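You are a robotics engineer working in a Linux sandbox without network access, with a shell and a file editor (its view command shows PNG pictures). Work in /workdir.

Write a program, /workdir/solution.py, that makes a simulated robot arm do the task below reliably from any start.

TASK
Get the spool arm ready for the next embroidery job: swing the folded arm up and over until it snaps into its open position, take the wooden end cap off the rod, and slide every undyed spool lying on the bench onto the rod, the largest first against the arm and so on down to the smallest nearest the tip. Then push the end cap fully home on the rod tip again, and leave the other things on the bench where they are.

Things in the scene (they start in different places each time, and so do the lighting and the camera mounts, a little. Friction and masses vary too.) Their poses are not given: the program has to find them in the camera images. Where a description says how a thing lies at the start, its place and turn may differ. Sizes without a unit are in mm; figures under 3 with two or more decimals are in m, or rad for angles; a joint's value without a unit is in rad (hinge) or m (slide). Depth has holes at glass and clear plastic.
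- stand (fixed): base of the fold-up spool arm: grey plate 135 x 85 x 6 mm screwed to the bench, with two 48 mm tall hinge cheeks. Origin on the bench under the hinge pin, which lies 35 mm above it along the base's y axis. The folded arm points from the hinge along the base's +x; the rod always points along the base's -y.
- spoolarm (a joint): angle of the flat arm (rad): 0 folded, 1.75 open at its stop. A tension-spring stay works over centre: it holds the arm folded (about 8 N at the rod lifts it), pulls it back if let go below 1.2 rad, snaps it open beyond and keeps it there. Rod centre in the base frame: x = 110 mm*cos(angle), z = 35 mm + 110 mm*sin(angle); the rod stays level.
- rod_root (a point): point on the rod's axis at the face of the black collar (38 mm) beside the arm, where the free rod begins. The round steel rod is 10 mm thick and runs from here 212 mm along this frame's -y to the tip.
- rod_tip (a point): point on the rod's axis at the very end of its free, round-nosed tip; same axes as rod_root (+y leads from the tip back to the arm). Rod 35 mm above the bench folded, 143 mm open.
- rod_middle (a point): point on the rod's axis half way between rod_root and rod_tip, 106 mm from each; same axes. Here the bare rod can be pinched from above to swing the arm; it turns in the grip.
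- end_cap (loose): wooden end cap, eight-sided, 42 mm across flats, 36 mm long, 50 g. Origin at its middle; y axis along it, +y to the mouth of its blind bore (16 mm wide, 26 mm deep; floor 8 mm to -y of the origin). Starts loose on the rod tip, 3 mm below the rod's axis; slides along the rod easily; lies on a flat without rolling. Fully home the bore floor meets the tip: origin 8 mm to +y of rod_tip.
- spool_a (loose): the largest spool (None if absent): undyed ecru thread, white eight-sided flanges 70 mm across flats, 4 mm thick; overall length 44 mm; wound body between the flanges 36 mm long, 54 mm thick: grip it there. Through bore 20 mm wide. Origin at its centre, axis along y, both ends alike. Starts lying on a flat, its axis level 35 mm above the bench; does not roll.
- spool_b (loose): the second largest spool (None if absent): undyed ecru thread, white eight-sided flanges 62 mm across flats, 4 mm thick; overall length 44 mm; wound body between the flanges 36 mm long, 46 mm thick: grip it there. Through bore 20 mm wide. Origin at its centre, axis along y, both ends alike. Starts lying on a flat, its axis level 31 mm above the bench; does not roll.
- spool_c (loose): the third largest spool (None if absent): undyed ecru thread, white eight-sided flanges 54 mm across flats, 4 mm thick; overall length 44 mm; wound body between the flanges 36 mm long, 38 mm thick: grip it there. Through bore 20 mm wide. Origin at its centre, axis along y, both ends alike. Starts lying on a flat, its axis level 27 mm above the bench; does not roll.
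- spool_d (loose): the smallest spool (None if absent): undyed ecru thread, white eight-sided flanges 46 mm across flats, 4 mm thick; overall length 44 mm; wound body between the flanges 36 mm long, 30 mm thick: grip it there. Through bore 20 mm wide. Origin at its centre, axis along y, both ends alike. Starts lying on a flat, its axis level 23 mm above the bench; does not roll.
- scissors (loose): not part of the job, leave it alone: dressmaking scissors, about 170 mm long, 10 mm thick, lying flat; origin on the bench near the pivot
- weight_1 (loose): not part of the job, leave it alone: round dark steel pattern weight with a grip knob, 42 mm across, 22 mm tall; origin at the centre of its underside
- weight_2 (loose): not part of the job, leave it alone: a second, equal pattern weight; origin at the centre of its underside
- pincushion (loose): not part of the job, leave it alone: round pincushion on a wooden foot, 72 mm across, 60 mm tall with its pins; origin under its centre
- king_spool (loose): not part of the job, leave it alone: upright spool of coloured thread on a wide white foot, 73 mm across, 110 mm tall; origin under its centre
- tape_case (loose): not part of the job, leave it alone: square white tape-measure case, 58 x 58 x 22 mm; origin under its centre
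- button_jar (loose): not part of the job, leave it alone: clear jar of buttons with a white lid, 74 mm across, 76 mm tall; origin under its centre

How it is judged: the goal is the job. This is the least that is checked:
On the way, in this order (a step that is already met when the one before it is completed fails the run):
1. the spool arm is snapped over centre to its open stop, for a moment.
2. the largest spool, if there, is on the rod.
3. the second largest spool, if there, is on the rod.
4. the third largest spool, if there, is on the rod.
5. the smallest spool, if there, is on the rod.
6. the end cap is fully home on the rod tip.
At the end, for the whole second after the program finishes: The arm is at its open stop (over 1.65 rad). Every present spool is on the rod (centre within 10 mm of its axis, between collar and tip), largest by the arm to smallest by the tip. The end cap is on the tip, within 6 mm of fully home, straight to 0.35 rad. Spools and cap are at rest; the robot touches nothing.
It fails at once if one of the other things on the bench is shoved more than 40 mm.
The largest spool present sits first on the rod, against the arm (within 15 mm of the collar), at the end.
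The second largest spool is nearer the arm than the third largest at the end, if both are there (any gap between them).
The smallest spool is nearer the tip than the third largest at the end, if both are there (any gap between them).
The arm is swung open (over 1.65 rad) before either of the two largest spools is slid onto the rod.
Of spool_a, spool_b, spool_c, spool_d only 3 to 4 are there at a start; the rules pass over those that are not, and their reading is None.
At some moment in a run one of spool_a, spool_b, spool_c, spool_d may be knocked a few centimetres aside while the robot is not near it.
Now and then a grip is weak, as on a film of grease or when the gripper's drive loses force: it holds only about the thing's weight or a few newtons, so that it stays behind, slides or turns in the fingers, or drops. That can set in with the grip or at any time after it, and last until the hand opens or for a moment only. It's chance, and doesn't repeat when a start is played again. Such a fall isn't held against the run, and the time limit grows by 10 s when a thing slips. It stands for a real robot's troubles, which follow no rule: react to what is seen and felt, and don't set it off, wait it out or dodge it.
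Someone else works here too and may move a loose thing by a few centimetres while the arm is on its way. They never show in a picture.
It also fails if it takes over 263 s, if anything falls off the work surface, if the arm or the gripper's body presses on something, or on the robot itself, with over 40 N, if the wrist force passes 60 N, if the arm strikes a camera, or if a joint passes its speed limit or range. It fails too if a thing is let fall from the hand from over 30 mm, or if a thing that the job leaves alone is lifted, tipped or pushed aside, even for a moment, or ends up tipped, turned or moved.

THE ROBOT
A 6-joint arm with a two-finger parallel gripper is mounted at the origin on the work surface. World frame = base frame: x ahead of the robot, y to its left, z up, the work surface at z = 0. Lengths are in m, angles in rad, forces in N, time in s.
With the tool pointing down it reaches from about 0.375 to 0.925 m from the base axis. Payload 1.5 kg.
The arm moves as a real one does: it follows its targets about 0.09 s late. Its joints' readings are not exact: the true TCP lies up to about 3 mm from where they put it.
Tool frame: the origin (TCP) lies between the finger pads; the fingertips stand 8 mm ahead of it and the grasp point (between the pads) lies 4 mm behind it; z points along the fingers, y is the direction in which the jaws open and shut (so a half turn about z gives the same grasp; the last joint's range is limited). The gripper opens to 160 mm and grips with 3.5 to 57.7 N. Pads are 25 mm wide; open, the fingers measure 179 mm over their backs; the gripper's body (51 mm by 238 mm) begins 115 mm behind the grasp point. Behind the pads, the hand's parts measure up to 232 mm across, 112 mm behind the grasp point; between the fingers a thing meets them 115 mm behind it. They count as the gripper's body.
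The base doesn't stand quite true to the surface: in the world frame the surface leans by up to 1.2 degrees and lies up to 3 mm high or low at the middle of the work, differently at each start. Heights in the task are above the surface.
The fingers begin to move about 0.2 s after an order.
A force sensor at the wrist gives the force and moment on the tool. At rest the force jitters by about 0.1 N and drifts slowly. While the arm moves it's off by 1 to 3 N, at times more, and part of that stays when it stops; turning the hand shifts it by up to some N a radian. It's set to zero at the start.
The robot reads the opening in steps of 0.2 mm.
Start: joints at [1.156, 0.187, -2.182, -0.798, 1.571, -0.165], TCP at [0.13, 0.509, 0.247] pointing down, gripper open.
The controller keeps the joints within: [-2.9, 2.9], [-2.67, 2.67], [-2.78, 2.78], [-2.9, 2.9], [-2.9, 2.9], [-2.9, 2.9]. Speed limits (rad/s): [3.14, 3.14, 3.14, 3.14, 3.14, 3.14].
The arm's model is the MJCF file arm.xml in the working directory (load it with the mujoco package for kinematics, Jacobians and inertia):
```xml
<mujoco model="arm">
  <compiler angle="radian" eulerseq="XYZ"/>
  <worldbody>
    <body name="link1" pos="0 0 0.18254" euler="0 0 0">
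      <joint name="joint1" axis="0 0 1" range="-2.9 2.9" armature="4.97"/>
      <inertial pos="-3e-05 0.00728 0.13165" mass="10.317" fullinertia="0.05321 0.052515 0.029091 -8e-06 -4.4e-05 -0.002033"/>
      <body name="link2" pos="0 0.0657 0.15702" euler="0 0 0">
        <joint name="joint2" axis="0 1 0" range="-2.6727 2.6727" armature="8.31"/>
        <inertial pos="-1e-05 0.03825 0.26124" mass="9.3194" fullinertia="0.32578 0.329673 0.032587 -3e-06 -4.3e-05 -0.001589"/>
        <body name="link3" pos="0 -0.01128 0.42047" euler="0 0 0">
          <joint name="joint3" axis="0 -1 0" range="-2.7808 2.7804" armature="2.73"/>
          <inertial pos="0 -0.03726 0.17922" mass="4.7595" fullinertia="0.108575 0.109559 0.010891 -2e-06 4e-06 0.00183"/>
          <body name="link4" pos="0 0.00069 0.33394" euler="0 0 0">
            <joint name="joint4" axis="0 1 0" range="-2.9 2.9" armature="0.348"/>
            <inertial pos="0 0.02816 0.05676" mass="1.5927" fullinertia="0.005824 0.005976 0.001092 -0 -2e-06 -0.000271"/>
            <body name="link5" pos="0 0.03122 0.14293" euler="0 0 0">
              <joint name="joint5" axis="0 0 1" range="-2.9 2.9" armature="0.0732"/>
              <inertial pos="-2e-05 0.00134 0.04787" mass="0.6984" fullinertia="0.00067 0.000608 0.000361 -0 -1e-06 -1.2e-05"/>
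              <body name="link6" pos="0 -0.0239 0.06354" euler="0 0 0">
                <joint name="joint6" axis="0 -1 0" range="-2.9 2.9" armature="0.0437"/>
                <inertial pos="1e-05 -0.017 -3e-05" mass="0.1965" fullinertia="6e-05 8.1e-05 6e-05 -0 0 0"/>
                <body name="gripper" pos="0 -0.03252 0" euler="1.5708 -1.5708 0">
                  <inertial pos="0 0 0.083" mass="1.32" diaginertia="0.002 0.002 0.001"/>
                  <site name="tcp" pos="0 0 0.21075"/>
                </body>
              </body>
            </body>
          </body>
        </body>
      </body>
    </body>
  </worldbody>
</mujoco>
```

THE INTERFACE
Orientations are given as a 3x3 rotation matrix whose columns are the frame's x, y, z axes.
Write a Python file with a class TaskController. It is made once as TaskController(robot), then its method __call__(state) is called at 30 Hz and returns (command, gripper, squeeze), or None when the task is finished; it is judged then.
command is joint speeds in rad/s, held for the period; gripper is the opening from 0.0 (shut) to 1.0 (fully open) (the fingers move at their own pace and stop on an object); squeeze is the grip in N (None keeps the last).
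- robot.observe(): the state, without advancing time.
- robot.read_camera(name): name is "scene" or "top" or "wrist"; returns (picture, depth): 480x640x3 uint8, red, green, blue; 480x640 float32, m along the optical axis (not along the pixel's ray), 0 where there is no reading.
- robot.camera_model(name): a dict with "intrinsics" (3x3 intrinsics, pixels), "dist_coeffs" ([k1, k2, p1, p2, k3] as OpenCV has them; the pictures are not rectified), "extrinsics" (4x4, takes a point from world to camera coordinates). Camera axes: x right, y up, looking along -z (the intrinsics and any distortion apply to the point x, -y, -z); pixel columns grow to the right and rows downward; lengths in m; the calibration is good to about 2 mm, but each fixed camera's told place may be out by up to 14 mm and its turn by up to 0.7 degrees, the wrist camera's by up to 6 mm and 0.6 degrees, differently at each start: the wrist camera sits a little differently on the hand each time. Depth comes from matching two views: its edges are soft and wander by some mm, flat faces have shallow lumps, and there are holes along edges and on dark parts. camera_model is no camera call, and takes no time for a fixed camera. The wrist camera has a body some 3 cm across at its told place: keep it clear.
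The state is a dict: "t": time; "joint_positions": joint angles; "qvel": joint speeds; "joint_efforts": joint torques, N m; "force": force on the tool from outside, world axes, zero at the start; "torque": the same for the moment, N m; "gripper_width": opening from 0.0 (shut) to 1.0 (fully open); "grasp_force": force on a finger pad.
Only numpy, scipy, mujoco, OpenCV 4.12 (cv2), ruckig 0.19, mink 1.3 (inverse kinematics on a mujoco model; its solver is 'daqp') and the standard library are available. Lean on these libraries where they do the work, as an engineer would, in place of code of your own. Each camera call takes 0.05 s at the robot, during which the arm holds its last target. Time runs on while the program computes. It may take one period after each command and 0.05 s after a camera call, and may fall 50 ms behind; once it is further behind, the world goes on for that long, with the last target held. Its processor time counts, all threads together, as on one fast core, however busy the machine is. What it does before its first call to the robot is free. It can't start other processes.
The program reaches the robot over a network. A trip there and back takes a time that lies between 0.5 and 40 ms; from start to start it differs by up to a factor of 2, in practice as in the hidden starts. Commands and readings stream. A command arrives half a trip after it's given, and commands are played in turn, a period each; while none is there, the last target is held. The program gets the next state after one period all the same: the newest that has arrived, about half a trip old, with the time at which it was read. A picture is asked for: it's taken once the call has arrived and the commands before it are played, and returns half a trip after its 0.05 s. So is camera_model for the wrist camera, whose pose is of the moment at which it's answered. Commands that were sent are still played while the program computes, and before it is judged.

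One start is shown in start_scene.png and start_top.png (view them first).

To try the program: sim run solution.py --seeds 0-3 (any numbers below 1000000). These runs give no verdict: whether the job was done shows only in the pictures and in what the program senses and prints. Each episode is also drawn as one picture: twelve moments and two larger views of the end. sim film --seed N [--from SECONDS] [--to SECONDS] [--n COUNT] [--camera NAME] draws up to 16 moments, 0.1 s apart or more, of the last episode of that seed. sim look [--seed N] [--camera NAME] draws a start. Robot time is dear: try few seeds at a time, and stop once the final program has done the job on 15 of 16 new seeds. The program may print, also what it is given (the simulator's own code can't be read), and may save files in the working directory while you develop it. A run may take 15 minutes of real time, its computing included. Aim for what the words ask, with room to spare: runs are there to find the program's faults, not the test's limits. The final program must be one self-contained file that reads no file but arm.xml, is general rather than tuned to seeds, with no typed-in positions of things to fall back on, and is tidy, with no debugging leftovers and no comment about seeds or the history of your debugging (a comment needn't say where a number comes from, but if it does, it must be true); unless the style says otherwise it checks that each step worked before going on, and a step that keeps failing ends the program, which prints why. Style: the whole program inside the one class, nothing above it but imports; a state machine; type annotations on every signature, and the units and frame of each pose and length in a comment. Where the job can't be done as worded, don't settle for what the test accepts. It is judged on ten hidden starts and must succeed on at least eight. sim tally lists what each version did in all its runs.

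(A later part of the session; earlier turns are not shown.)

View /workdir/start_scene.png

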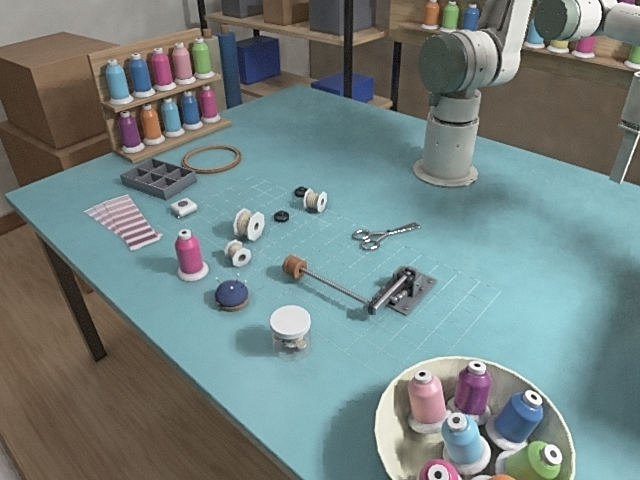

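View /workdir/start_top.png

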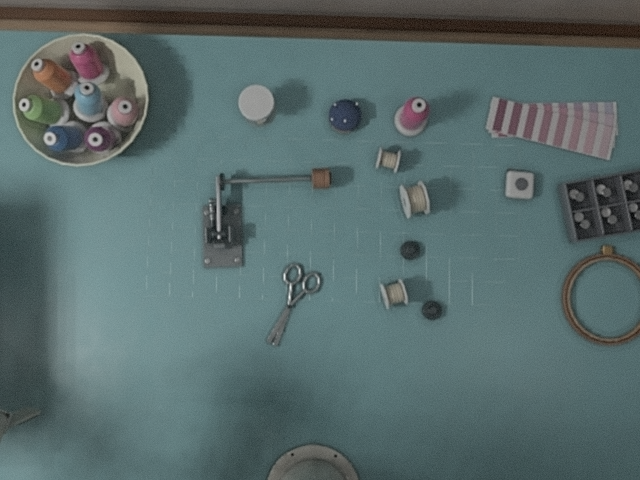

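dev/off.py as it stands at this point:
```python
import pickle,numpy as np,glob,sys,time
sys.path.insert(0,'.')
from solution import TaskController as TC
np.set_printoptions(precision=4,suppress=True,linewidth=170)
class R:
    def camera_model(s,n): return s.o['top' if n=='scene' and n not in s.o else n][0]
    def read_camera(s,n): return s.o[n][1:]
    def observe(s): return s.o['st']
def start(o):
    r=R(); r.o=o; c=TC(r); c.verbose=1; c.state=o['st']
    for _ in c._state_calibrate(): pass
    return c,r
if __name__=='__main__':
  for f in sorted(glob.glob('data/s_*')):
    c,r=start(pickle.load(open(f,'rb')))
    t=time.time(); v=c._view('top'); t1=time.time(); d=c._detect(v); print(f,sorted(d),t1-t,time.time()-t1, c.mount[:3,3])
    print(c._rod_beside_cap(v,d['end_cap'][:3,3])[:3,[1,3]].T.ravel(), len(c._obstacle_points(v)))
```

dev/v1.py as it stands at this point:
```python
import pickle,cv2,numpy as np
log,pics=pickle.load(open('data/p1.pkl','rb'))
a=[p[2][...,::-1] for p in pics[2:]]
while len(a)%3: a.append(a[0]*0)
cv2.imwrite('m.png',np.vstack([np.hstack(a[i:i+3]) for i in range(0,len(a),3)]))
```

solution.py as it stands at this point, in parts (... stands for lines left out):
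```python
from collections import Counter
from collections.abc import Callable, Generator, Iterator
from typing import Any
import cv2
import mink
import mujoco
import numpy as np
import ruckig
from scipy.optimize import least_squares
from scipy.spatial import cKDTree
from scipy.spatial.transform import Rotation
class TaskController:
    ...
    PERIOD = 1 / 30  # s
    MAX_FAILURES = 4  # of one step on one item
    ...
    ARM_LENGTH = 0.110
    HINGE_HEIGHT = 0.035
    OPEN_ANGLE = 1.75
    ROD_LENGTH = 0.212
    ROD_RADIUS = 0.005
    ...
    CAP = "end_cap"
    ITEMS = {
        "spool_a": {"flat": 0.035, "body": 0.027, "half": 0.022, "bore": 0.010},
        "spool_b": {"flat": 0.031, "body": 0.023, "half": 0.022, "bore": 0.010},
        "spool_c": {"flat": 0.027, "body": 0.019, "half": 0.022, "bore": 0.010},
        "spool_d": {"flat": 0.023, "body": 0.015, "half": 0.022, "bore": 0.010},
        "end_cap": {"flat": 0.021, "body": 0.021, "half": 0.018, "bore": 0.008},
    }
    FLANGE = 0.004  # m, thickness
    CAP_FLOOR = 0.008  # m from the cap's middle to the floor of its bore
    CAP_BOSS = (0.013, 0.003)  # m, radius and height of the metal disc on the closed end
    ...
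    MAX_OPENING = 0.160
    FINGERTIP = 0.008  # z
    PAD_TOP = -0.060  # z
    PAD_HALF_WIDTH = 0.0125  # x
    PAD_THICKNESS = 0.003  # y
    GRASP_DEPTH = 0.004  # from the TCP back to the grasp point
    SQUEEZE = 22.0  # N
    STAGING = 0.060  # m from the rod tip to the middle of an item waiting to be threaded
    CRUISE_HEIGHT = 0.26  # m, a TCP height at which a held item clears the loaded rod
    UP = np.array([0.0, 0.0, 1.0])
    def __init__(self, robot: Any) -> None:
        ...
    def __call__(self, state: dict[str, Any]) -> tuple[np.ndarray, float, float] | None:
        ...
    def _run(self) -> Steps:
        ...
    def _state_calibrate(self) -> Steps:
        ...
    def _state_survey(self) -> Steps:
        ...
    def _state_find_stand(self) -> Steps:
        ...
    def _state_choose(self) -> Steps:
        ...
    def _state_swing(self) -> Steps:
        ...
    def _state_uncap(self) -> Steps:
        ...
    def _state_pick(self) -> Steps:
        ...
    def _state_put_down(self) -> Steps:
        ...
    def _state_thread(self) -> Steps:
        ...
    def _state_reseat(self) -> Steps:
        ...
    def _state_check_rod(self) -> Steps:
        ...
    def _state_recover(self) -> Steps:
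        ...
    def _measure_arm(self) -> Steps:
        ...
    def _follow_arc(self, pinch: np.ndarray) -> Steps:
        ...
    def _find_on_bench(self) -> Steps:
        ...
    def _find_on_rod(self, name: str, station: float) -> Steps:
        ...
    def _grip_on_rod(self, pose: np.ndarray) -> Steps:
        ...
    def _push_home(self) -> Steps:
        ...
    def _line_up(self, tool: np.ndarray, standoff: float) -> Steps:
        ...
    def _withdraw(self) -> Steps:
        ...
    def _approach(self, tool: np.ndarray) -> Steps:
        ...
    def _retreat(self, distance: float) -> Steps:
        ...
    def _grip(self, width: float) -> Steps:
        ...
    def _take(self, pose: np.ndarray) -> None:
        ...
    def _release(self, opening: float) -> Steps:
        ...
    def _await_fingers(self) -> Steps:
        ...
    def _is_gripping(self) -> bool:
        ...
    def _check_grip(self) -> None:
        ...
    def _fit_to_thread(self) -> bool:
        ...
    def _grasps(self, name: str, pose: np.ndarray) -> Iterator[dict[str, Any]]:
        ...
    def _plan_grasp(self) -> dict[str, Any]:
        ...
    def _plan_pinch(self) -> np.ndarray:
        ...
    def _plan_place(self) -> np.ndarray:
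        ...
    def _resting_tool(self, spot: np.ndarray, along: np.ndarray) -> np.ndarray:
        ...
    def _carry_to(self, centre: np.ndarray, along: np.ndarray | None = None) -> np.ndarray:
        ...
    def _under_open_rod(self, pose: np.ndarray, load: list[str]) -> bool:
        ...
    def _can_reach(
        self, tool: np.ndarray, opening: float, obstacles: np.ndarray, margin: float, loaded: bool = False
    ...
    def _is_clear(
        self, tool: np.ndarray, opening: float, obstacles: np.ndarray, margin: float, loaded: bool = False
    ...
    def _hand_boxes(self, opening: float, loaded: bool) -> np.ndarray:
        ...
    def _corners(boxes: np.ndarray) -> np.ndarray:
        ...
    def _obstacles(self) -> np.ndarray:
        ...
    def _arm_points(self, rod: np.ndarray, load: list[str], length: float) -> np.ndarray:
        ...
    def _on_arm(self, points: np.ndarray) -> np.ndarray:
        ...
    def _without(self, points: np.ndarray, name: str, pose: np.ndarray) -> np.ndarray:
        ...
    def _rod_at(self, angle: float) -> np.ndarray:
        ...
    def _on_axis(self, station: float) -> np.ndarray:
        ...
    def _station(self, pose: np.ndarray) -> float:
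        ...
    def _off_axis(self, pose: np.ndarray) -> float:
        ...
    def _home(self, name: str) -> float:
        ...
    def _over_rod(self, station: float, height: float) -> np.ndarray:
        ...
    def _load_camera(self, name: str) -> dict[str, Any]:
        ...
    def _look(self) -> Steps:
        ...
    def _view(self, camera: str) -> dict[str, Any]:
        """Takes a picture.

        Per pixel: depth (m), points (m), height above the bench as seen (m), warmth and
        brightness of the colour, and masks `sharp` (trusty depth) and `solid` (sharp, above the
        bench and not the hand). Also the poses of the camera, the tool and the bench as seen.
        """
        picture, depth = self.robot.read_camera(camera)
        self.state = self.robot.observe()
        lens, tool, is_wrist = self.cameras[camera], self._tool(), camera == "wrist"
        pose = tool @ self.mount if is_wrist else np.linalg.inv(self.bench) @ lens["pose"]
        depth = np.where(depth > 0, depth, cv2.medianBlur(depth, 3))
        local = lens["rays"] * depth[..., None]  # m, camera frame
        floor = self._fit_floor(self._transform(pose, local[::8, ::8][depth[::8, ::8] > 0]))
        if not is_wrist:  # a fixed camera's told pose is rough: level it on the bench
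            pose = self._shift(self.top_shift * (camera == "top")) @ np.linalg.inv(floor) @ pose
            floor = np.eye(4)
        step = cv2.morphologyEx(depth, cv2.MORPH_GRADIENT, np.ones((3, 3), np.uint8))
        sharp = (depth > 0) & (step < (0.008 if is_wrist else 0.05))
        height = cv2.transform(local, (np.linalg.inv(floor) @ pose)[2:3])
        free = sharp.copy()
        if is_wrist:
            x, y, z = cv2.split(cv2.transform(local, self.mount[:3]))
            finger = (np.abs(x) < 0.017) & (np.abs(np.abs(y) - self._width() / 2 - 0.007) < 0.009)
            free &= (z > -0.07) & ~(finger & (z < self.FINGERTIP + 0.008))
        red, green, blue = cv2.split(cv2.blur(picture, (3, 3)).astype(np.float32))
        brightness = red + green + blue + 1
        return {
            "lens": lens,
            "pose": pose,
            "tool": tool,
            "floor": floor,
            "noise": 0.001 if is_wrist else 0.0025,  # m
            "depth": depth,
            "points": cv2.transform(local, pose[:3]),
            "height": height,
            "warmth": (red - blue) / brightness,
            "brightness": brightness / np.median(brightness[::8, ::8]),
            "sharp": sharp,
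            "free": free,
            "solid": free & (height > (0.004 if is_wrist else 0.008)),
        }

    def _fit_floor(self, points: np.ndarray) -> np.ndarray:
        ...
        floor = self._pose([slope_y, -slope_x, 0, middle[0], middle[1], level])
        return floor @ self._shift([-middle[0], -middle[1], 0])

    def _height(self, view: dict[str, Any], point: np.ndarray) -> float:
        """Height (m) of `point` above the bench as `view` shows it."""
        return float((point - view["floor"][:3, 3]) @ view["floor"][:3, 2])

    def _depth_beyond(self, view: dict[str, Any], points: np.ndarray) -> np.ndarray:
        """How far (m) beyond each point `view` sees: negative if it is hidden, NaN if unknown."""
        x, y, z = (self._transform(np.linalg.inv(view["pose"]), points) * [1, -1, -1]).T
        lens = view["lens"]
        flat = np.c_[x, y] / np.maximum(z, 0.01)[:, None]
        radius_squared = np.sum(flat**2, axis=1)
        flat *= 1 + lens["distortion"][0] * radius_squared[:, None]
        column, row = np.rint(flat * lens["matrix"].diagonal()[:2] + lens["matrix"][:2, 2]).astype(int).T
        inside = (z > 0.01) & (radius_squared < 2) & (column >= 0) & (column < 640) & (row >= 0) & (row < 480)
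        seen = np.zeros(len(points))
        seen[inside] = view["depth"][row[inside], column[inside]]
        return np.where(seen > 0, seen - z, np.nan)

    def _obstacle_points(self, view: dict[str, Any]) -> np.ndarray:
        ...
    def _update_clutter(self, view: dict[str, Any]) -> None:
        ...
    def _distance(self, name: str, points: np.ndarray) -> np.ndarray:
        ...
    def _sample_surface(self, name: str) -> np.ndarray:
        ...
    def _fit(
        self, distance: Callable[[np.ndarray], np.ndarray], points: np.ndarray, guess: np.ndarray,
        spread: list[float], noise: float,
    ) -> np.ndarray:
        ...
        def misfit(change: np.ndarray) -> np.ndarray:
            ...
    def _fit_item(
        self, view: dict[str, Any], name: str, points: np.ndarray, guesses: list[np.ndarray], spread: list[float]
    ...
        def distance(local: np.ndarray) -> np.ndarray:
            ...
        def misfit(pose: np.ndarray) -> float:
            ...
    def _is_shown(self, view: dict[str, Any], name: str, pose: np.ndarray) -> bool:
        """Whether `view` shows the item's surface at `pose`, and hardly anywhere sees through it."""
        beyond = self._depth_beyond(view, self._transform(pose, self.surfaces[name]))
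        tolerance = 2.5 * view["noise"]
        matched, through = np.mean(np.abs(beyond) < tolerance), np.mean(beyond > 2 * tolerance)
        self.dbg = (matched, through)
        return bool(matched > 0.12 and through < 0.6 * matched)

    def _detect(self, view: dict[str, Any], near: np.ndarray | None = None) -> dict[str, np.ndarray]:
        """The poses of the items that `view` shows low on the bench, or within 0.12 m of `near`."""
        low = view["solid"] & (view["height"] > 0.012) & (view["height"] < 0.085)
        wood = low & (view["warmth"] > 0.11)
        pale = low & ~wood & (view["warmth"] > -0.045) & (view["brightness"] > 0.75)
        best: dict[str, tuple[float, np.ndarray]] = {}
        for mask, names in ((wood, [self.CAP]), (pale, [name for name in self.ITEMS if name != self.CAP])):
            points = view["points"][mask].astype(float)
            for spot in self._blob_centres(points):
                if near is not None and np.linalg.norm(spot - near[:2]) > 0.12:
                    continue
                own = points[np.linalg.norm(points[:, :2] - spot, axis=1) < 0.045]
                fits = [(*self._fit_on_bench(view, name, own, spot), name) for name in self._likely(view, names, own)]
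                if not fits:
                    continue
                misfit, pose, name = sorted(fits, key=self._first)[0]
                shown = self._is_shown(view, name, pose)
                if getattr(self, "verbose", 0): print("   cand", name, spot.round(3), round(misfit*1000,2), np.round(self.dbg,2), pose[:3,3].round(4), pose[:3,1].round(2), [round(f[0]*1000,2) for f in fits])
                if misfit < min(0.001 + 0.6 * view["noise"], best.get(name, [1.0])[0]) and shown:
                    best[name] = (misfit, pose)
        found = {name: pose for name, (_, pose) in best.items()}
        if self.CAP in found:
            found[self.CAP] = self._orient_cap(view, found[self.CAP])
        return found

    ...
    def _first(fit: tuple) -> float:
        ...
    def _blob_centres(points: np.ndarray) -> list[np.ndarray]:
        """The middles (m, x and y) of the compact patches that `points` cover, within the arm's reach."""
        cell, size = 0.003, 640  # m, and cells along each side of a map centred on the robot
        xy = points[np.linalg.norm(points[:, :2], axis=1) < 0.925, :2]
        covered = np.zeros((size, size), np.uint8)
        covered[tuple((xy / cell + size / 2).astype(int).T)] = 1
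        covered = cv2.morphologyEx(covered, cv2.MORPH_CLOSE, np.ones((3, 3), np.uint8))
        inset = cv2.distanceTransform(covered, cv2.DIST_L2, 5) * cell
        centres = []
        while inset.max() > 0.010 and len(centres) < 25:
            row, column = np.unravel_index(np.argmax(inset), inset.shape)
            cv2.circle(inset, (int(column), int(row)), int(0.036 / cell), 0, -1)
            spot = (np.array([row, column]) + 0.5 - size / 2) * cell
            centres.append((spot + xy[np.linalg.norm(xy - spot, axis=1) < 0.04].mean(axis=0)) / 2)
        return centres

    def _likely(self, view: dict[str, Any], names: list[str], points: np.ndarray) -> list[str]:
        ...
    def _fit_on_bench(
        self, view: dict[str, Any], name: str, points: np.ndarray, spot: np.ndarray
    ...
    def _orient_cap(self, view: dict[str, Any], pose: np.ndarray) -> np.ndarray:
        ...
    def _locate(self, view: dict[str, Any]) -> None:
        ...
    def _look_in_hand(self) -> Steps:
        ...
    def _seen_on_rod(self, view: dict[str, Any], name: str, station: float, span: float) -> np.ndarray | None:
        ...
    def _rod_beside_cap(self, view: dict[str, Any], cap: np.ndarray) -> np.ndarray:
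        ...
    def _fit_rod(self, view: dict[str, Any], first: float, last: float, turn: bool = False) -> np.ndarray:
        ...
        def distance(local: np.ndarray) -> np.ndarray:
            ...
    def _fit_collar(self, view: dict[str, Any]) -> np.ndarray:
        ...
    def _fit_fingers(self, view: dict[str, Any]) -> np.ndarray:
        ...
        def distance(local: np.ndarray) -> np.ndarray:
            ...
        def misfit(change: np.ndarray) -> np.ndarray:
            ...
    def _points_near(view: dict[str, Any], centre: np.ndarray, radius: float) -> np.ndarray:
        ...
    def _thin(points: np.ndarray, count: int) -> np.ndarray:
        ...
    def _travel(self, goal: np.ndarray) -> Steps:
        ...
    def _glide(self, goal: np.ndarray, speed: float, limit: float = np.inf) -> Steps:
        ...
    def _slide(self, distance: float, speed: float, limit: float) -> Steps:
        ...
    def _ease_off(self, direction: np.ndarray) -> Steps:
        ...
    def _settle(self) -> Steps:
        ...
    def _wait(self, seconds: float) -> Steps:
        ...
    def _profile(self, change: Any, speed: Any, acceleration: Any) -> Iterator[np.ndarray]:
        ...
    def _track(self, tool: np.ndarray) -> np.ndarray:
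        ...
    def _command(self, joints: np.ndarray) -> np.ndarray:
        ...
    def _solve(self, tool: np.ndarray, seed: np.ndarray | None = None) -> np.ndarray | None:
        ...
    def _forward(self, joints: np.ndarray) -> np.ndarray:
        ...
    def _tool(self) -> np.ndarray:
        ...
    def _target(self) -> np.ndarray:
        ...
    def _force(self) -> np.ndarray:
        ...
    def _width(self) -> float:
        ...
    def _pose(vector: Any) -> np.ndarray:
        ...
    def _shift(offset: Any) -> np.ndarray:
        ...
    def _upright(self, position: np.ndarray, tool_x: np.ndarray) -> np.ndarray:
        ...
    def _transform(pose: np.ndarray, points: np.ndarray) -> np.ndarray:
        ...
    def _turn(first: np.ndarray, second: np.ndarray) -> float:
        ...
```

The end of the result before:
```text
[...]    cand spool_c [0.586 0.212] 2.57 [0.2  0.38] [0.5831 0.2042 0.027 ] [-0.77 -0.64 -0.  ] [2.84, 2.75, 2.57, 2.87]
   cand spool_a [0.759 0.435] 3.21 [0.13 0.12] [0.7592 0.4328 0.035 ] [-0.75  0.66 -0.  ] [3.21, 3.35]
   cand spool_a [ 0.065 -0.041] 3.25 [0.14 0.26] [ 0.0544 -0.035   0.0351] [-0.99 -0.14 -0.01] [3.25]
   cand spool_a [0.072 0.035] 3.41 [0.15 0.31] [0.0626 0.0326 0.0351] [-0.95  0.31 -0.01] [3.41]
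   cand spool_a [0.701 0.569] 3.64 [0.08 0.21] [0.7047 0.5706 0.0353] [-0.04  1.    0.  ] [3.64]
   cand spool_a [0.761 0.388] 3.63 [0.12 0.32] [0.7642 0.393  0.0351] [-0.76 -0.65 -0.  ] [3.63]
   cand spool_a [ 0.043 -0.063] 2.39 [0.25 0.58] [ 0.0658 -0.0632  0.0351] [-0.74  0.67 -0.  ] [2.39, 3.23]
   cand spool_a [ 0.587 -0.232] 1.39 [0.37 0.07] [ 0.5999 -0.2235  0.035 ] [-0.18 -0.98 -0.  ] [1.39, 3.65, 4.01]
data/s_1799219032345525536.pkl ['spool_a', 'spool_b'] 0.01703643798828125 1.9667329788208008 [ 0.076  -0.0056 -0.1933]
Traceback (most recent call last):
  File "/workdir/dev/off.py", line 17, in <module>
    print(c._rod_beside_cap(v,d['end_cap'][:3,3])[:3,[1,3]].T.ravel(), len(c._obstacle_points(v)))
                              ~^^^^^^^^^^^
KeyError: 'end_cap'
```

```bash
cd /workdir; python - <<'E'
s=open('solution.py').read()
s=s.replace('''    def _depth_beyond(self, view: dict[str, Any], points: np.ndarray) -> np.ndarray:
        """How far (m) beyond each point `view` sees: negative if it is hidden, NaN if unknown."""''','''    def _depth_beyond(self, view: dict[str, Any], points: np.ndarray, layer: str = "depth") -> np.ndarray:
        """How far (m) beyond each point `view` sees: negative if it is hidden, NaN if unknown."""''')
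s=s.replace('seen[inside] = view["depth"][row','seen[inside] = view[layer][row')
s=s.replace('''            "depth": depth,
''','''            "depth": depth,
            "nearest": cv2.erode(depth, np.ones((5, 5), np.uint8)),
''')
s=s.replace('''        beyond = self._depth_beyond(view, self._transform(pose, self.surfaces[name]))
        tolerance = 2.5 * view["noise"]
        matched, through = np.mean(np.abs(beyond) < tolerance), np.mean(beyond > 2 * tolerance)
''','''        surface, tolerance = self._transform(pose, self.surfaces[name]), 2.5 * view["noise"]
        matched = np.mean(np.abs(self._depth_beyond(view, surface)) < tolerance)
        through = np.mean(self._depth_beyond(view, surface, "nearest") > tolerance)
''')
s=s.replace("matched > 0.12 and through < 0.6 * matched","matched > 0.12 and through < 0.2 * matched")
s=s.replace("xy = points[np.linalg.norm(points[:, :2], axis=1) < 0.925, :2]","xy = points[np.abs(np.linalg.norm(points[:, :2], axis=1) - 0.61) < 0.32, :2]")
open('solution.py','w').write(s)
E
OMP_NUM_THREADS=1 python dev/off.py | awk '!/cand/ || $0 !~ /\] [3-9]\.[0-9]+ \[/'
```

```text
   fingers [ 0.27  0.22 -0.27] [-4.  -1.2 -3.5] 0.6556643672192803
   cand end_cap [ 0.62 -0.02] 1.62 [0.31 0.02] [ 0.6198 -0.0248  0.0313] [-0.04  1.    0.  ] [1.62]
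   cand spool_a [ 0.607 -0.223] 1.48 [0.38 0.  ] [ 0.6002 -0.2238  0.035 ] [0.2  0.98 0.  ] [1.48, 3.21, 4.06]
   cand spool_b [ 0.454 -0.134] 1.53 [0.33 0.01] [ 0.453  -0.1368  0.0311] [-0.38  0.92  0.  ] [3.19, 1.53, 3.32, 4.15]
   cand spool_c [0.488 0.004] 1.65 [0.26 0.06] [0.4868 0.0058 0.0269] [-0.01  1.    0.  ] [2.56, 2.44, 1.65, 2.76]
   cand spool_d [0.708 0.015] 1.4 [0.32 0.03] [0.707  0.0121 0.0231] [-0.21 -0.98 -0.  ] [2.83, 2.23, 1.9, 1.4]
   cand spool_c [0.586 0.212] 2.57 [0.2  0.29] [0.5831 0.2042 0.027 ] [-0.77 -0.64 -0.  ] [2.84, 2.75, 2.57, 2.87]
   cand spool_b [0.761 0.51 ] 2.92 [0.23 0.05] [0.776  0.5155 0.031 ] [-0.78  0.62  0.01] [3.0, 2.92, 3.0, 3.45]
   cand spool_a [ 0.587 -0.232] 1.39 [0.37 0.  ] [ 0.5999 -0.2235  0.035 ] [-0.18 -0.98 -0.  ] [1.39, 3.65, 4.01]
   orient [1.878, 1.852]
data/s_1799219032345525536.pkl ['end_cap', 'spool_a', 'spool_b', 'spool_d'] 0.009848594665527344 1.735567569732666 [ 0.076  -0.0056 -0.1933]
[0.0915 0.9958 0.     0.6398 0.1803 0.035 ] 24119
   fingers [ 0.49  0.2  -0.27] [ 4.8 -0.1 -2. ] 0.6241126914223625
   cand end_cap [0.601 0.154] 1.58 [0.42 0.  ] [0.6024 0.1578 0.0316] [ 0.15  0.99 -0.  ] [1.58]
   cand spool_b [ 0.561 -0.309] 1.69 [0.36 0.02] [ 0.5605 -0.3056  0.0309] [0.07 1.   0.  ] [3.35, 1.69, 3.15, 3.99]
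   cand spool_a [0.62  0.004] 1.45 [0.25 0.03] [0.6224 0.0037 0.035 ] [0.19 0.98 0.  ] [1.45, 3.35, 3.94, 4.59]
   cand spool_c [ 0.675 -0.173] 1.51 [0.32 0.02] [ 0.6757 -0.1716  0.0269] [-0.27 -0.96 -0.  ] [2.49, 2.59, 1.51, 2.86]
   cand spool_d [ 0.404 -0.224] 1.38 [0.4 0. ] [ 0.4042 -0.2191  0.0231] [0.03 1.   0.  ] [2.87, 2.1, 2.03, 1.38]
   cand spool_c [0.587 0.389] 2.75 [0.18 0.35] [0.579  0.3895 0.027 ] [-0.97 -0.24 -0.  ] [2.89, 2.87, 2.75, 2.96]
   cand spool_c [0.616 0.377] 2.86 [0.16 0.36] [0.6056 0.3763 0.0269] [-0.6  0.8  0. ] [2.99, 3.1, 2.86, 3.44]
   cand spool_b [0.511 0.39 ] 2.5 [0.25 0.12] [0.5222 0.3963 0.0221] [0. 0. 1.] [2.79, 2.5, 2.71, 3.44]
   orient [1.834, 1.791]
data/s_1799219032347681545.pkl ['end_cap', 'spool_a', 'spool_b', 'spool_c', 'spool_d'] 0.009251117706298828 1.425377368927002 [ 0.0848 -0.0044 -0.1918]
[0.1564 0.9877 0.     0.6341 0.3589 0.035 ] 24078
   fingers [-0.04  0.43  0.03] [-0.6 -0.4  1.2] 0.6586595962774804
   cand end_cap [0.683 0.007] 1.81 [0.26 0.12] [0.6866 0.0125 0.0306] [-0.06  1.    0.  ] [1.81]
   cand spool_a [ 0.511 -0.032] 1.52 [0.26 0.06] [ 0.5118 -0.0314  0.035 ] [-0.42  0.91 -0.  ] [1.52, 3.21, 3.91]
   cand spool_b [ 0.544 -0.364] 1.59 [0.42 0.  ] [ 0.5413 -0.368   0.031 ] [-0.52  0.85  0.  ] [2.48, 1.59, 3.04, 4.02]
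   cand spool_c [ 0.618 -0.077] 1.59 [0.32 0.01] [ 0.6178 -0.0737  0.0271] [-0.12  0.99  0.  ] [2.66, 2.6, 1.59, 3.04]
   cand spool_c [0.616 0.231] 2.89 [0.16 0.35] [0.6131 0.2314 0.027 ] [-0.98 -0.21 -0.  ] [2.92, 3.02, 2.89, 3.17]
   cand spool_d [ 0.652 -0.255] 1.31 [0.4  0.01] [ 0.6526 -0.2516  0.023 ] [0.15 0.99 0.  ] [2.82, 2.28, 1.83, 1.31]
data/s_1799219032427569106.pkl ['spool_b', 'spool_c', 'spool_d'] 0.009855985641479492 1.2745556831359863 [ 0.0794 -0.0047 -0.1886]
Traceback (most recent call last):
  File "/workdir/dev/off.py", line 17, in <module>
    print(c._rod_beside_cap(v,d['end_cap'][:3,3])[:3,[1,3]].T.ravel(), len(c._obstacle_points(v)))
                              ~^^^^^^^^^^^
KeyError: 'end_cap'
```

```bash
cd /workdir; python - <<'E'
s=open('solution.py').read()
s=s.replace("matched > 0.12 and through < 0.2 * matched","matched > 0.12 and through < 0.3 * matched")
s=s.replace("cv2.erode(depth, np.ones((5, 5), np.uint8))","cv2.erode(depth, np.ones((7, 7), np.uint8))")
s=s.replace('0.001 + 0.6 * view["noise"]','0.0012 + 0.4 * view["noise"]')
open('solution.py','w').write(s)
E
OMP_NUM_THREADS=1 python dev/off.py | awk '!/cand/ || $0 !~ /\] ([3-9]\.|2\.[7-9])[0-9]* \[/' | cut -c1-110
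cat > dev/off1.py <<'E'
from off import *
log,pics=pickle.load(open('data/p1.pkl','rb'))
c,r=start({'top':pics[0][1:4],'wrist':pics[1][1:4],'st':pics[1][4]})
print(c.mount[:3,3])
for i,(n,m,im,d,st,T) in enumerate(pics):
    if i<2: continue
    r.o['wrist']=(m,im,d); r.o['st']=st
    v=c._view('wrist'); print(i,'floor',v['floor'][:3,2],'tcp h',c._height(v,v['tool'][:3,3]))
    if st['gripper_width']>.9: c._fit_fingers(v)
    if i in (3,6,7,8,9,10):
        t=time.time(); f=c._detect(v); print(time.time()-t)
    if i==3:
        c.rod=c._rod_beside_cap(v,f['end_cap'][:3,3]); print(c.rod[:3,3]); c.rod=c._fit_rod(v,.015,.165,True); c.rod=c._fit_collar(v); print(np.linalg.inv(c.rod)@f['end_cap'])
E
OMP_NUM_THREADS=1 python dev/off1.py
```

```text
   fingers [ 0.27  0.22 -0.27] [-4.  -1.2 -3.5] 0.6556643672192803
   cand end_cap [ 0.62 -0.02] 1.62 [0.31 0.  ] [ 0.6198 -0.0248  0.0313] [-0.04  1.    0.  ] [1.62]
   cand spool_a [ 0.607 -0.223] 1.48 [0.38 0.  ] [ 0.6002 -0.2238  0.035 ] [0.2  0.98 0.  ] [1.48, 3.21, 4.06]
   cand spool_b [ 0.454 -0.134] 1.53 [0.33 0.  ] [ 0.453  -0.1368  0.0311] [-0.38  0.92  0.  ] [3.19, 1.53, 3.
   cand spool_c [0.488 0.004] 1.65 [0.26 0.02] [0.4868 0.0058 0.0269] [-0.01  1.    0.  ] [2.56, 2.44, 1.65, 2
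   cand spool_d [0.708 0.015] 1.4 [0.32 0.  ] [0.707  0.0121 0.0231] [-0.21 -0.98 -0.  ] [2.83, 2.23, 1.9, 1.4
   cand spool_c [0.586 0.212] 2.57 [0.2  0.24] [0.5831 0.2042 0.027 ] [-0.77 -0.64 -0.  ] [2.84, 2.75, 2.57, 2
   cand spool_a [ 0.587 -0.232] 1.39 [0.37 0.  ] [ 0.5999 -0.2235  0.035 ] [-0.18 -0.98 -0.  ] [1.39, 3.65, 4.
   orient [1.878, 1.852]
data/s_1799219032345525536.pkl ['end_cap', 'spool_a', 'spool_b', 'spool_c', 'spool_d'] 0.012807130813598633 1.
[0.0915 0.9958 0.     0.6398 0.1803 0.035 ] 24119
   fingers [ 0.49  0.2  -0.27] [ 4.8 -0.1 -2. ] 0.6241126914223625
   cand end_cap [0.601 0.154] 1.58 [0.42 0.  ] [0.6024 0.1578 0.0316] [ 0.15  0.99 -0.  ] [1.58]
   cand spool_b [ 0.561 -0.309] 1.69 [0.36 0.  ] [ 0.5605 -0.3056  0.0309] [0.07 1.   0.  ] [3.35, 1.69, 3.15,
   cand spool_a [0.62  0.004] 1.45 [0.25 0.  ] [0.6224 0.0037 0.035 ] [0.19 0.98 0.  ] [1.45, 3.35, 3.94, 4.59
   cand spool_c [ 0.675 -0.173] 1.51 [0.32 0.  ] [ 0.6757 -0.1716  0.0269] [-0.27 -0.96 -0.  ] [2.49, 2.59, 1.
   cand spool_d [ 0.404 -0.224] 1.38 [0.4 0. ] [ 0.4042 -0.2191  0.0231] [0.03 1.   0.  ] [2.87, 2.1, 2.03, 1.
   cand spool_b [0.511 0.39 ] 2.5 [0.25 0.08] [0.5222 0.3963 0.0221] [0. 0. 1.] [2.79, 2.5, 2.71, 3.44]
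   orient [1.834, 1.791]
data/s_1799219032347681545.pkl ['end_cap', 'spool_a', 'spool_b', 'spool_c', 'spool_d'] 0.012743949890136719 1.
[0.1564 0.9877 0.     0.6341 0.3589 0.035 ] 24078
   fingers [-0.04  0.43  0.03] [-0.6 -0.4  1.2] 0.6586595962774804
   cand end_cap [0.683 0.007] 1.81 [0.26 0.05] [0.6866 0.0125 0.0306] [-0.06  1.    0.  ] [1.81]
   cand spool_a [ 0.511 -0.032] 1.52 [0.26 0.02] [ 0.5118 -0.0314  0.035 ] [-0.42  0.91 -0.  ] [1.52, 3.21, 3.
   cand spool_b [ 0.544 -0.364] 1.59 [0.42 0.  ] [ 0.5413 -0.368   0.031 ] [-0.52  0.85  0.  ] [2.48, 1.59, 3.
   cand spool_c [ 0.618 -0.077] 1.59 [0.32 0.  ] [ 0.6178 -0.0737  0.0271] [-0.12  0.99  0.  ] [2.66, 2.6, 1.5
   cand spool_d [ 0.652 -0.255] 1.31 [0.4 0. ] [ 0.6526 -0.2516  0.023 ] [0.15 0.99 0.  ] [2.82, 2.28, 1.83, 1
   orient [2.15, 2.145]
data/s_1799219032427569106.pkl ['end_cap', 'spool_a', 'spool_b', 'spool_c', 'spool_d'] 0.011291027069091797 1.
[-0.0349  0.9994  0.      0.6798  0.2125  0.035 ] 23659
   fingers [0.11 0.33 0.32] [-1.2  0.5 -5.7] 0.6295948210290501
   cand end_cap [0.532 0.121] 1.72 [0.4 0. ] [0.5335 0.1195 0.0339] [-0.18 -0.98 -0.  ] [1.72]
   cand spool_a [ 0.535 -0.271] 1.55 [0.44 0.  ] [ 0.5336 -0.2724  0.0349] [-0.12  0.99 -0.  ] [1.55, 2.96, 4.
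   cand spool_b [ 0.66  -0.082] 1.58 [0.25 0.  ] [ 0.661  -0.0828  0.031 ] [-0.27 -0.96 -0.  ] [3.19, 1.58, 3.
   cand spool_c [ 0.403 -0.261] 1.53 [0.39 0.  ] [ 0.4019 -0.2588  0.0269] [-0.01  1.    0.  ] [2.49, 2.53, 1.
   cand spool_c [0.567 0.338] 2.55 [0.17 0.21] [0.5526 0.3371 0.027 ] [-0.95  0.3  -0.  ] [2.79, 2.72, 2.55, 3
   cand spool_a [0.443 0.356] 2.36 [0.25 0.12] [0.4587 0.362  0.022 ] [0. 0. 1.] [2.36, 2.38, 2.51, 3.16]
   orient [1.827, 1.811]
data/s_1799219032525504486.pkl ['end_cap', 'spool_a', 'spool_b', 'spool_c'] 0.010770320892333984 1.60240745544
[0.1779 0.984  0.     0.5704 0.3227 0.035 ] 22235
   fingers [0.11 0.42 0.14] [-0.1 -1.4  3.5] 0.8485743197236689
   cand end_cap [ 0.571 -0.023] 1.68 [0.27 0.06] [ 0.574  -0.0141  0.0323] [-0.13  0.99  0.  ] [1.68]
   cand spool_a [ 0.428 -0.354] 1.82 [0.4  0.01] [ 0.4273 -0.3547  0.0348] [-0.03 -1.   -0.  ] [1.82, 2.81, 3.
   cand spool_c [ 0.554 -0.311] 1.54 [0.42 0.  ] [ 0.5553 -0.3058  0.0271] [-0.29 -0.96  0.  ] [2.7, 2.77, 1.5
   cand spool_c [0.525 0.206] 2.62 [0.22 0.24] [0.5228 0.1987 0.027 ] [-0.73 -0.69 -0.  ] [3.01, 2.73, 2.62, 2
   cand spool_d [ 0.482 -0.025] 1.35 [0.34 0.01] [ 0.4841 -0.0285  0.023 ] [-0.39  0.92 -0.  ] [2.96, 2.22, 1.
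   cand spool_a [ 0.413 -0.374] 1.92 [0.32 0.01] [ 0.4276 -0.3558  0.0348] [-0.05 -1.   -0.01] [1.92, 3.56, 4.
   orient [2.072, 2.123]
data/s_1799219038802092912.pkl ['end_cap', 'spool_a', 'spool_c', 'spool_d'] 0.010974407196044922 1.30548405647
[0.048  0.9988 0.     0.5843 0.1855 0.035 ] 22670
   fingers [0.31 0.42 0.35] [-0.2  2.7  0.3] 0.6902845333976935
   cand end_cap [0.638 0.029] 1.81 [0.33 0.  ] [0.6394 0.0339 0.033 ] [-0.12 -0.99 -0.  ] [1.81]
   cand spool_a [ 0.521 -0.047] 1.44 [0.26 0.02] [ 0.5186 -0.0472  0.0351] [-0.08  1.    0.  ] [1.44, 3.27, 4.
   cand spool_b [ 0.554 -0.143] 1.46 [0.32 0.  ] [ 0.5553 -0.1417  0.031 ] [ 0.2   0.98 -0.  ] [1.46, 3.2, 4.0
   cand spool_c [ 0.483 -0.195] 1.54 [0.37 0.  ] [ 0.4806 -0.1944  0.0271] [-0.77  0.63  0.  ] [2.78, 2.74, 1.
   cand spool_d [ 0.685 -0.206] 1.45 [0.37 0.  ] [ 0.6866 -0.203   0.0231] [-0.34 -0.94 -0.  ] [2.8, 2.23, 1.8
   orient [1.948, 1.952]
data/s_1799219039794815159.pkl ['end_cap', 'spool_a', 'spool_b', 'spool_c', 'spool_d'] 0.011615753173828125 1.
[0.1175 0.9931 0.     0.664  0.2352 0.035 ] 22666
   fingers [ 0.29 -0.07 -0.01] [ 0.6 -1.8  1.5] 0.9373176833508985
   cand end_cap [ 0.662 -0.002] 1.65 [0.29 0.03] [0.6648 0.0028 0.0325] [-0.22  0.98  0.  ] [1.65]
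   cand spool_b [ 0.536 -0.032] 1.61 [0.3 0. ] [ 0.5363 -0.0333  0.0312] [-0.41  0.91  0.  ] [3.21, 1.61, 3.4,
   cand spool_a [ 0.624 -0.313] 1.61 [0.27 0.01] [ 0.6265 -0.3176  0.0349] [-0.73 -0.68  0.  ] [1.61, 2.97, 3.
   cand spool_c [ 0.41  -0.156] 1.55 [0.35 0.  ] [ 0.4107 -0.159   0.027 ] [-0.12  0.99  0.  ] [2.45, 2.61, 1.
   cand spool_d [ 0.487 -0.252] 1.32 [0.37 0.  ] [ 0.49   -0.2556  0.023 ] [-0.66  0.75  0.  ] [2.86, 2.32, 1.
   orient [1.975, 1.979]
data/s_1799219039809237800.pkl ['end_cap', 'spool_a', 'spool_b', 'spool_c', 'spool_d'] 0.01877140998840332 1.4
[-0.1089  0.9941  0.      0.6436  0.2027  0.035 ] 23540
   fingers [ 0.53  0.31 -0.3 ] [1.5 2.8 0.3] 0.6678688522675476
   cand end_cap [0.677 0.079] 2.09 [0.23 0.03] [0.6739 0.078  0.0336] [-1.    0.05 -0.  ] [2.09]
   cand spool_a [ 0.637 -0.238] 1.48 [0.39 0.  ] [ 0.6382 -0.2383  0.0351] [0.09 1.   0.  ] [1.48, 3.16, 4.0]
   cand spool_b [ 0.482 -0.059] 1.57 [0.3 0. ] [ 0.4824 -0.0595  0.0311] [-0.07  1.   -0.  ] [3.23, 1.57, 3.46
   cand spool_c [ 0.584 -0.154] 1.65 [0.35 0.01] [ 0.5846 -0.1513  0.0272] [-0.01  1.   -0.  ] [2.95, 2.69, 1.
   cand spool_d [ 0.414 -0.201] 1.39 [0.44 0.  ] [ 0.4139 -0.204   0.023 ] [-0.36 -0.93 -0.  ] [2.7, 2.05, 2.0
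   orient [2.206, 2.141]
data/s_1799219040439343475.pkl ['end_cap', 'spool_a', 'spool_b', 'spool_c', 'spool_d'] 0.012850522994995117 1.
[-0.1219  0.9925  0.      0.6566  0.2818  0.035 ] 24375
   fingers [-0.09  0.24  0.13] [ 3.6  3.6 -4. ] 0.6689536217870662
   cand end_cap [0.631 0.07 ] 1.58 [0.28 0.  ] [0.6292 0.0643 0.0323] [ 0.1  1.  -0. ] [1.58]
   cand spool_a [ 0.621 -0.237] 1.49 [0.31 0.  ] [ 0.6223 -0.2388  0.035 ] [-0.39 -0.92 -0.  ] [1.49, 3.18, 3.
   cand spool_b [ 0.445 -0.296] 1.69 [0.38 0.  ] [ 0.4421 -0.2955  0.0311] [-0.32  0.95  0.  ] [3.08, 1.69, 3.
   cand spool_c [ 0.513 -0.054] 1.48 [0.37 0.  ] [ 0.5125 -0.0557  0.027 ] [-0.55  0.83 -0.  ] [2.57, 2.61, 1.
   cand spool_d [ 0.602 -0.088] 1.51 [0.39 0.  ] [ 0.5963 -0.0855  0.023 ] [-0.77  0.64 -0.  ] [3.03, 2.19, 2.
   orient [1.739, 1.729]
data/s_1799219046084071511.pkl ['end_cap', 'spool_a', 'spool_b', 'spool_c', 'spool_d'] 0.014800548553466797 2.
[0.1521 0.9884 0.     0.6615 0.2692 0.035 ] 24116
   fingers [-0.03  0.26 -0.18] [-1.9 -0.   3.3] 0.7909226501517626
   cand end_cap [0.511 0.2  ] 1.45 [0.4 0. ] [0.5076 0.2022 0.033 ] [-0.17 -0.99  0.  ] [1.45]
   cand spool_b [ 0.428 -0.306] 1.52 [0.42 0.  ] [ 0.428  -0.303   0.0309] [-0.52 -0.86 -0.  ] [3.22, 1.52, 3.
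   cand spool_a [0.444 0.005] 1.68 [0.26 0.01] [0.4405 0.0033 0.0349] [-0.43  0.9   0.01] [1.68, 3.49, 3.98]
   cand spool_b [0.487 0.437] 2.68 [0.26 0.24] [0.4847 0.4358 0.022 ] [ 0. -0.  1.] [2.71, 2.68, 2.72, 2.94]
   cand spool_d [ 0.543 -0.256] 1.54 [0.42 0.  ] [ 0.5436 -0.2602  0.0231] [-0.53  0.85 -0.  ] [2.64, 2.14, 2.
   cand spool_c [0.538 0.417] 2.18 [0.23 0.2 ] [0.5213 0.4096 0.027 ] [-0.98  0.18 -0.  ] [2.85, 2.96, 2.18, 2
   orient [1.599, 1.572]
data/s_1799219046590506657.pkl ['end_cap', 'spool_a', 'spool_b', 'spool_d'] 0.014058113098144531 1.67093491554
[0.1564 0.9877 0.     0.5401 0.4047 0.035 ] 23909
   fingers [ 0.76  0.22 -0.04] [ 4.8 -0.  -2.9] 0.7082335197349485
   cand end_cap [0.505 0.172] 1.68 [0.37 0.  ] [0.5041 0.1735 0.0321] [ 0.01  1.   -0.  ] [1.68]
   cand spool_a [ 0.536 -0.082] 1.67 [0.26 0.01] [ 0.5362 -0.0815  0.0349] [-0.18  0.98 -0.  ] [1.67, 3.14, 4.
   cand spool_b [ 0.472 -0.305] 1.59 [0.41 0.  ] [ 0.4694 -0.3042  0.0309] [-0.47  0.88 -0.  ] [3.12, 1.59, 3.
   cand spool_c [ 0.423 -0.07 ] 1.54 [0.33 0.01] [ 0.4242 -0.0717  0.0271] [-0.38  0.93  0.  ] [2.81, 2.73, 1.
   cand spool_d [ 0.581 -0.394] 1.62 [0.46 0.  ] [ 0.5807 -0.3882  0.0231] [-0.33 -0.94 -0.  ] [2.91, 2.16, 1.
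   orient [1.866, 1.914]
data/s_1799219046822940347.pkl ['end_cap', 'spool_a', 'spool_b', 'spool_c', 'spool_d'] 0.013474225997924805 2.
[0.1822 0.9833 0.     0.5423 0.374  0.035 ] 23705
   fingers [ 0.47 -0.12 -0.06] [ 1.1 -2.1  2.1] 0.6805626585184135
   cand end_cap [0.635 0.028] 2.07 [0.3  0.04] [0.6425 0.0279 0.0322] [ 0.05  1.   -0.  ] [2.07]
   cand spool_b [ 0.436 -0.156] 1.62 [0.32 0.  ] [ 0.4349 -0.1546  0.0309] [-0.16 -0.99 -0.  ] [3.27, 1.62, 3.
   cand spool_a [ 0.601 -0.07 ] 1.62 [0.27 0.02] [ 0.6001 -0.0705  0.0348] [-0.27  0.96  0.  ] [1.62, 3.2, 3.9
   cand spool_c [ 0.673 -0.154] 1.52 [0.33 0.01] [ 0.6737 -0.1515  0.027 ] [-0.08  1.   -0.  ] [2.62, 2.68, 1.
   cand spool_d [ 0.423 -0.265] 1.38 [0.4 0. ] [ 0.4245 -0.2582  0.023 ] [-0.08 -1.    0.  ] [2.94, 2.17, 1.87
   orient [1.99, 1.993]
data/s_1799219047842627435.pkl ['end_cap', 'spool_a', 'spool_b', 'spool_c', 'spool_d'] 0.018079280853271484 1.
[0.0828 0.9966 0.     0.6553 0.2313 0.035 ] 23441
   fingers [0.03 0.35 0.18] [ 2.3  4.3 -0.4] 0.641633349944688
[ 0.0824 -0.0001 -0.1903]
2 floor [ 0.0011 -0.0029  1.    ] tcp h 0.21137665546396123
   fingers [ 0.02 -0.06 -0.01] [0.1 0.  0.2] 0.6450684084132021
3 floor [ 0.0019 -0.0028  1.    ] tcp h 0.11401437495348257
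   fingers [ 0.01 -0.03 -0.01] [ 0.1 -0.   0.1] 0.618757507305237
   cand end_cap [0.697 0.069] 0.4 [0.39 0.  ] [0.6976 0.0662 0.0341] [-0.17  0.99  0.01] [0.4]
   cand spool_a [0.772 0.14 ] 2.15 [0.06 0.2 ] [0.7737 0.139  0.0517] [-0.87  0.5   0.01] [2.15, 3.28]
   cand spool_a [0.791 0.128] 1.89 [0.06 0.2 ] [0.7778 0.1343 0.0517] [-0.85  0.53  0.01] [1.89, 3.09]
   orient [0.619, 0.69]
0.4474356174468994
[0.6613 0.267  0.0371]
   rod [660.8 266.9  37.7] [-0.1819  0.9833  0.0018] h 34.9 35.2 1661
   collar [0.5092 0.9917 1.6142 3.407  6.9194] 885
[[ 0.9997  0.0061 -0.022  -0.0003]
 [-0.0063  0.9999 -0.0128 -0.205 ]
 [ 0.022   0.0129  0.9997 -0.0033]
 [ 0.      0.      0.      1.    ]]
4 floor [ 0.0015 -0.0028  1.    ] tcp h 0.11294093988853887
5 floor [ 0.0015 -0.0028  1.    ] tcp h 0.11291709380393114
6 floor [ 0.0001 -0.0044  1.    ] tcp h 0.16162131306106275
   fingers [0.04 0.02 0.01] [-0.   0.1  0. ] 0.6119532861008636
   cand end_cap [0.698 0.067] 0.48 [0.26 0.02] [0.6971 0.0687 0.0354] [-0.18  0.98  0.02] [0.48]
   cand spool_a [0.784 0.135] 2.7 [0.08 0.11] [0.782  0.1356 0.0529] [-0.99 -0.14  0.01] [2.7, 3.69]
   cand spool_a [ 0.635 -0.039] 0.51 [0.35 0.  ] [ 0.6313 -0.041   0.0382] [-0.44  0.9   0.  ] [0.51, 2.49, 2.67]
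   cand spool_d [ 0.583 -0.21 ] 0.83 [0.33 0.  ] [ 0.5837 -0.2074  0.0336] [-0.11 -0.99 -0.02] [1.25, 0.85, 0.83]
   orient [0.751, 0.726]
0.7409229278564453
7 floor [-0.0053 -0.0033  1.    ] tcp h 0.161324832180954
   fingers [0.04 0.1  0.  ] [-0.2  0.1 -0.1] 0.6525051175328231
   cand end_cap [0.7   0.065] 0.5 [0.36 0.  ] [0.699  0.0661 0.0357] [-0.18  0.98  0.  ] [0.5]
   cand spool_a [0.788 0.145] 2.99 [0.09 0.06] [0.788  0.1451 0.0538] [-1.    0.08 -0.02] [2.99, 3.92]
   cand spool_a [ 0.636 -0.039] 0.51 [0.18 0.  ] [ 0.6321 -0.0404  0.0383] [-0.43  0.9   0.01] [0.51, 2.28, 2.38]
   cand spool_d [ 0.594 -0.219] 0.66 [0.24 0.  ] [ 0.588  -0.2122  0.0326] [ 0.11  0.99 -0.01] [1.52, 1.91, 0.66]
   cand spool_d [ 0.466 -0.116] 0.99 [0.11 0.07] [ 0.4649 -0.1187  0.0275] [-0.33  0.94 -0.01] [1.19, 1.18, 1.04, 0.99]
   orient [0.595, 0.676]
1.358644962310791
8 floor [-0.0042  0.0023  1.    ] tcp h 0.1613527625217705
   fingers [ 0.02  0.   -0.01] [-0.  0.  0.] 0.6284198031442879
   cand end_cap [0.695 0.061] 0.52 [0.4 0. ] [0.6985 0.0647 0.0349] [-0.19  0.98  0.  ] [0.52]
   cand spool_a [ 0.629 -0.043] 0.49 [0.3 0. ] [ 0.6321 -0.0421  0.0383] [-0.43  0.9  -0.  ] [0.49, 2.46, 2.57]
   cand spool_c [ 0.586 -0.209] 0.76 [0.22 0.01] [ 0.5849 -0.2114  0.0305] [-0.18 -0.98  0.  ] [2.29, 0.76, 0.98]
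   cand spool_a [0.783 0.127] 1.96 [0.07 0.05] [0.7827 0.1269 0.0527] [-0.87  0.49 -0.01] [1.96, 2.93]
   cand spool_d [ 0.463 -0.115] 0.58 [0.37 0.  ] [ 0.4588 -0.1197  0.0258] [-0.31  0.95 -0.01] [1.43, 1.38, 1.15, 0.58]
   orient [0.527, 0.759]
1.070436716079712
9 floor [-0.0066 -0.0043  1.    ] tcp h 0.15685263515511663
   fingers [ 0.04 -0.05 -0.01] [0.1 0.  0.1] 0.6469769172946063
   cand spool_b [ 0.408 -0.265] 0.51 [0.26 0.  ] [ 0.4021 -0.2639  0.0332] [-0.09  1.    0.01] [2.08, 0.51, 0.81, 2.11]
   cand spool_a [ 0.628 -0.044] 0.61 [0.33 0.  ] [ 0.6329 -0.0403  0.0396] [-0.43  0.9  -0.01] [0.61, 0.73, 2.71]
   cand spool_c [ 0.584 -0.215] 0.51 [0.26 0.  ] [ 0.585  -0.2113  0.0305] [-0.11 -0.99 -0.  ] [2.13, 0.51, 0.79]
   cand spool_d [ 0.459 -0.114] 0.53 [0.39 0.  ] [ 0.4588 -0.1171  0.0264] [-0.31  0.95  0.01] [1.46, 1.38, 1.15, 0.53]
1.011789083480835
10 floor [-0.002  -0.0056  1.    ] tcp h 0.1053716094917269
   fingers [ 0.03 -0.06 -0.02] [0.1 0.  0.2] 0.6326096381178105
   cand spool_b [ 0.404 -0.264] 0.41 [0.38 0.  ] [ 0.4008 -0.2639  0.0336] [-0.08  1.    0.  ] [0.54, 0.41, 0.6, 2.64]
   cand spool_c [ 0.578 -0.208] 0.57 [0.26 0.  ] [ 0.5836 -0.2108  0.0301] [0.12 0.99 0.01] [1.98, 0.57, 0.89]
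   cand spool_d [ 0.456 -0.115] 0.53 [0.35 0.  ] [ 0.458  -0.1174  0.0264] [-0.32  0.95  0.  ] [1.36, 1.29, 1.07, 0.53]
0.9100265502929688
11 floor [ 0.     -0.0045  1.    ] tcp h 0.10463437530103806
12 floor [ 0.0006 -0.0047  1.    ] tcp h 0.035103054638705306
13 floor [-0.0001 -0.0043  1.    ] tcp h 0.008404730416091378
```

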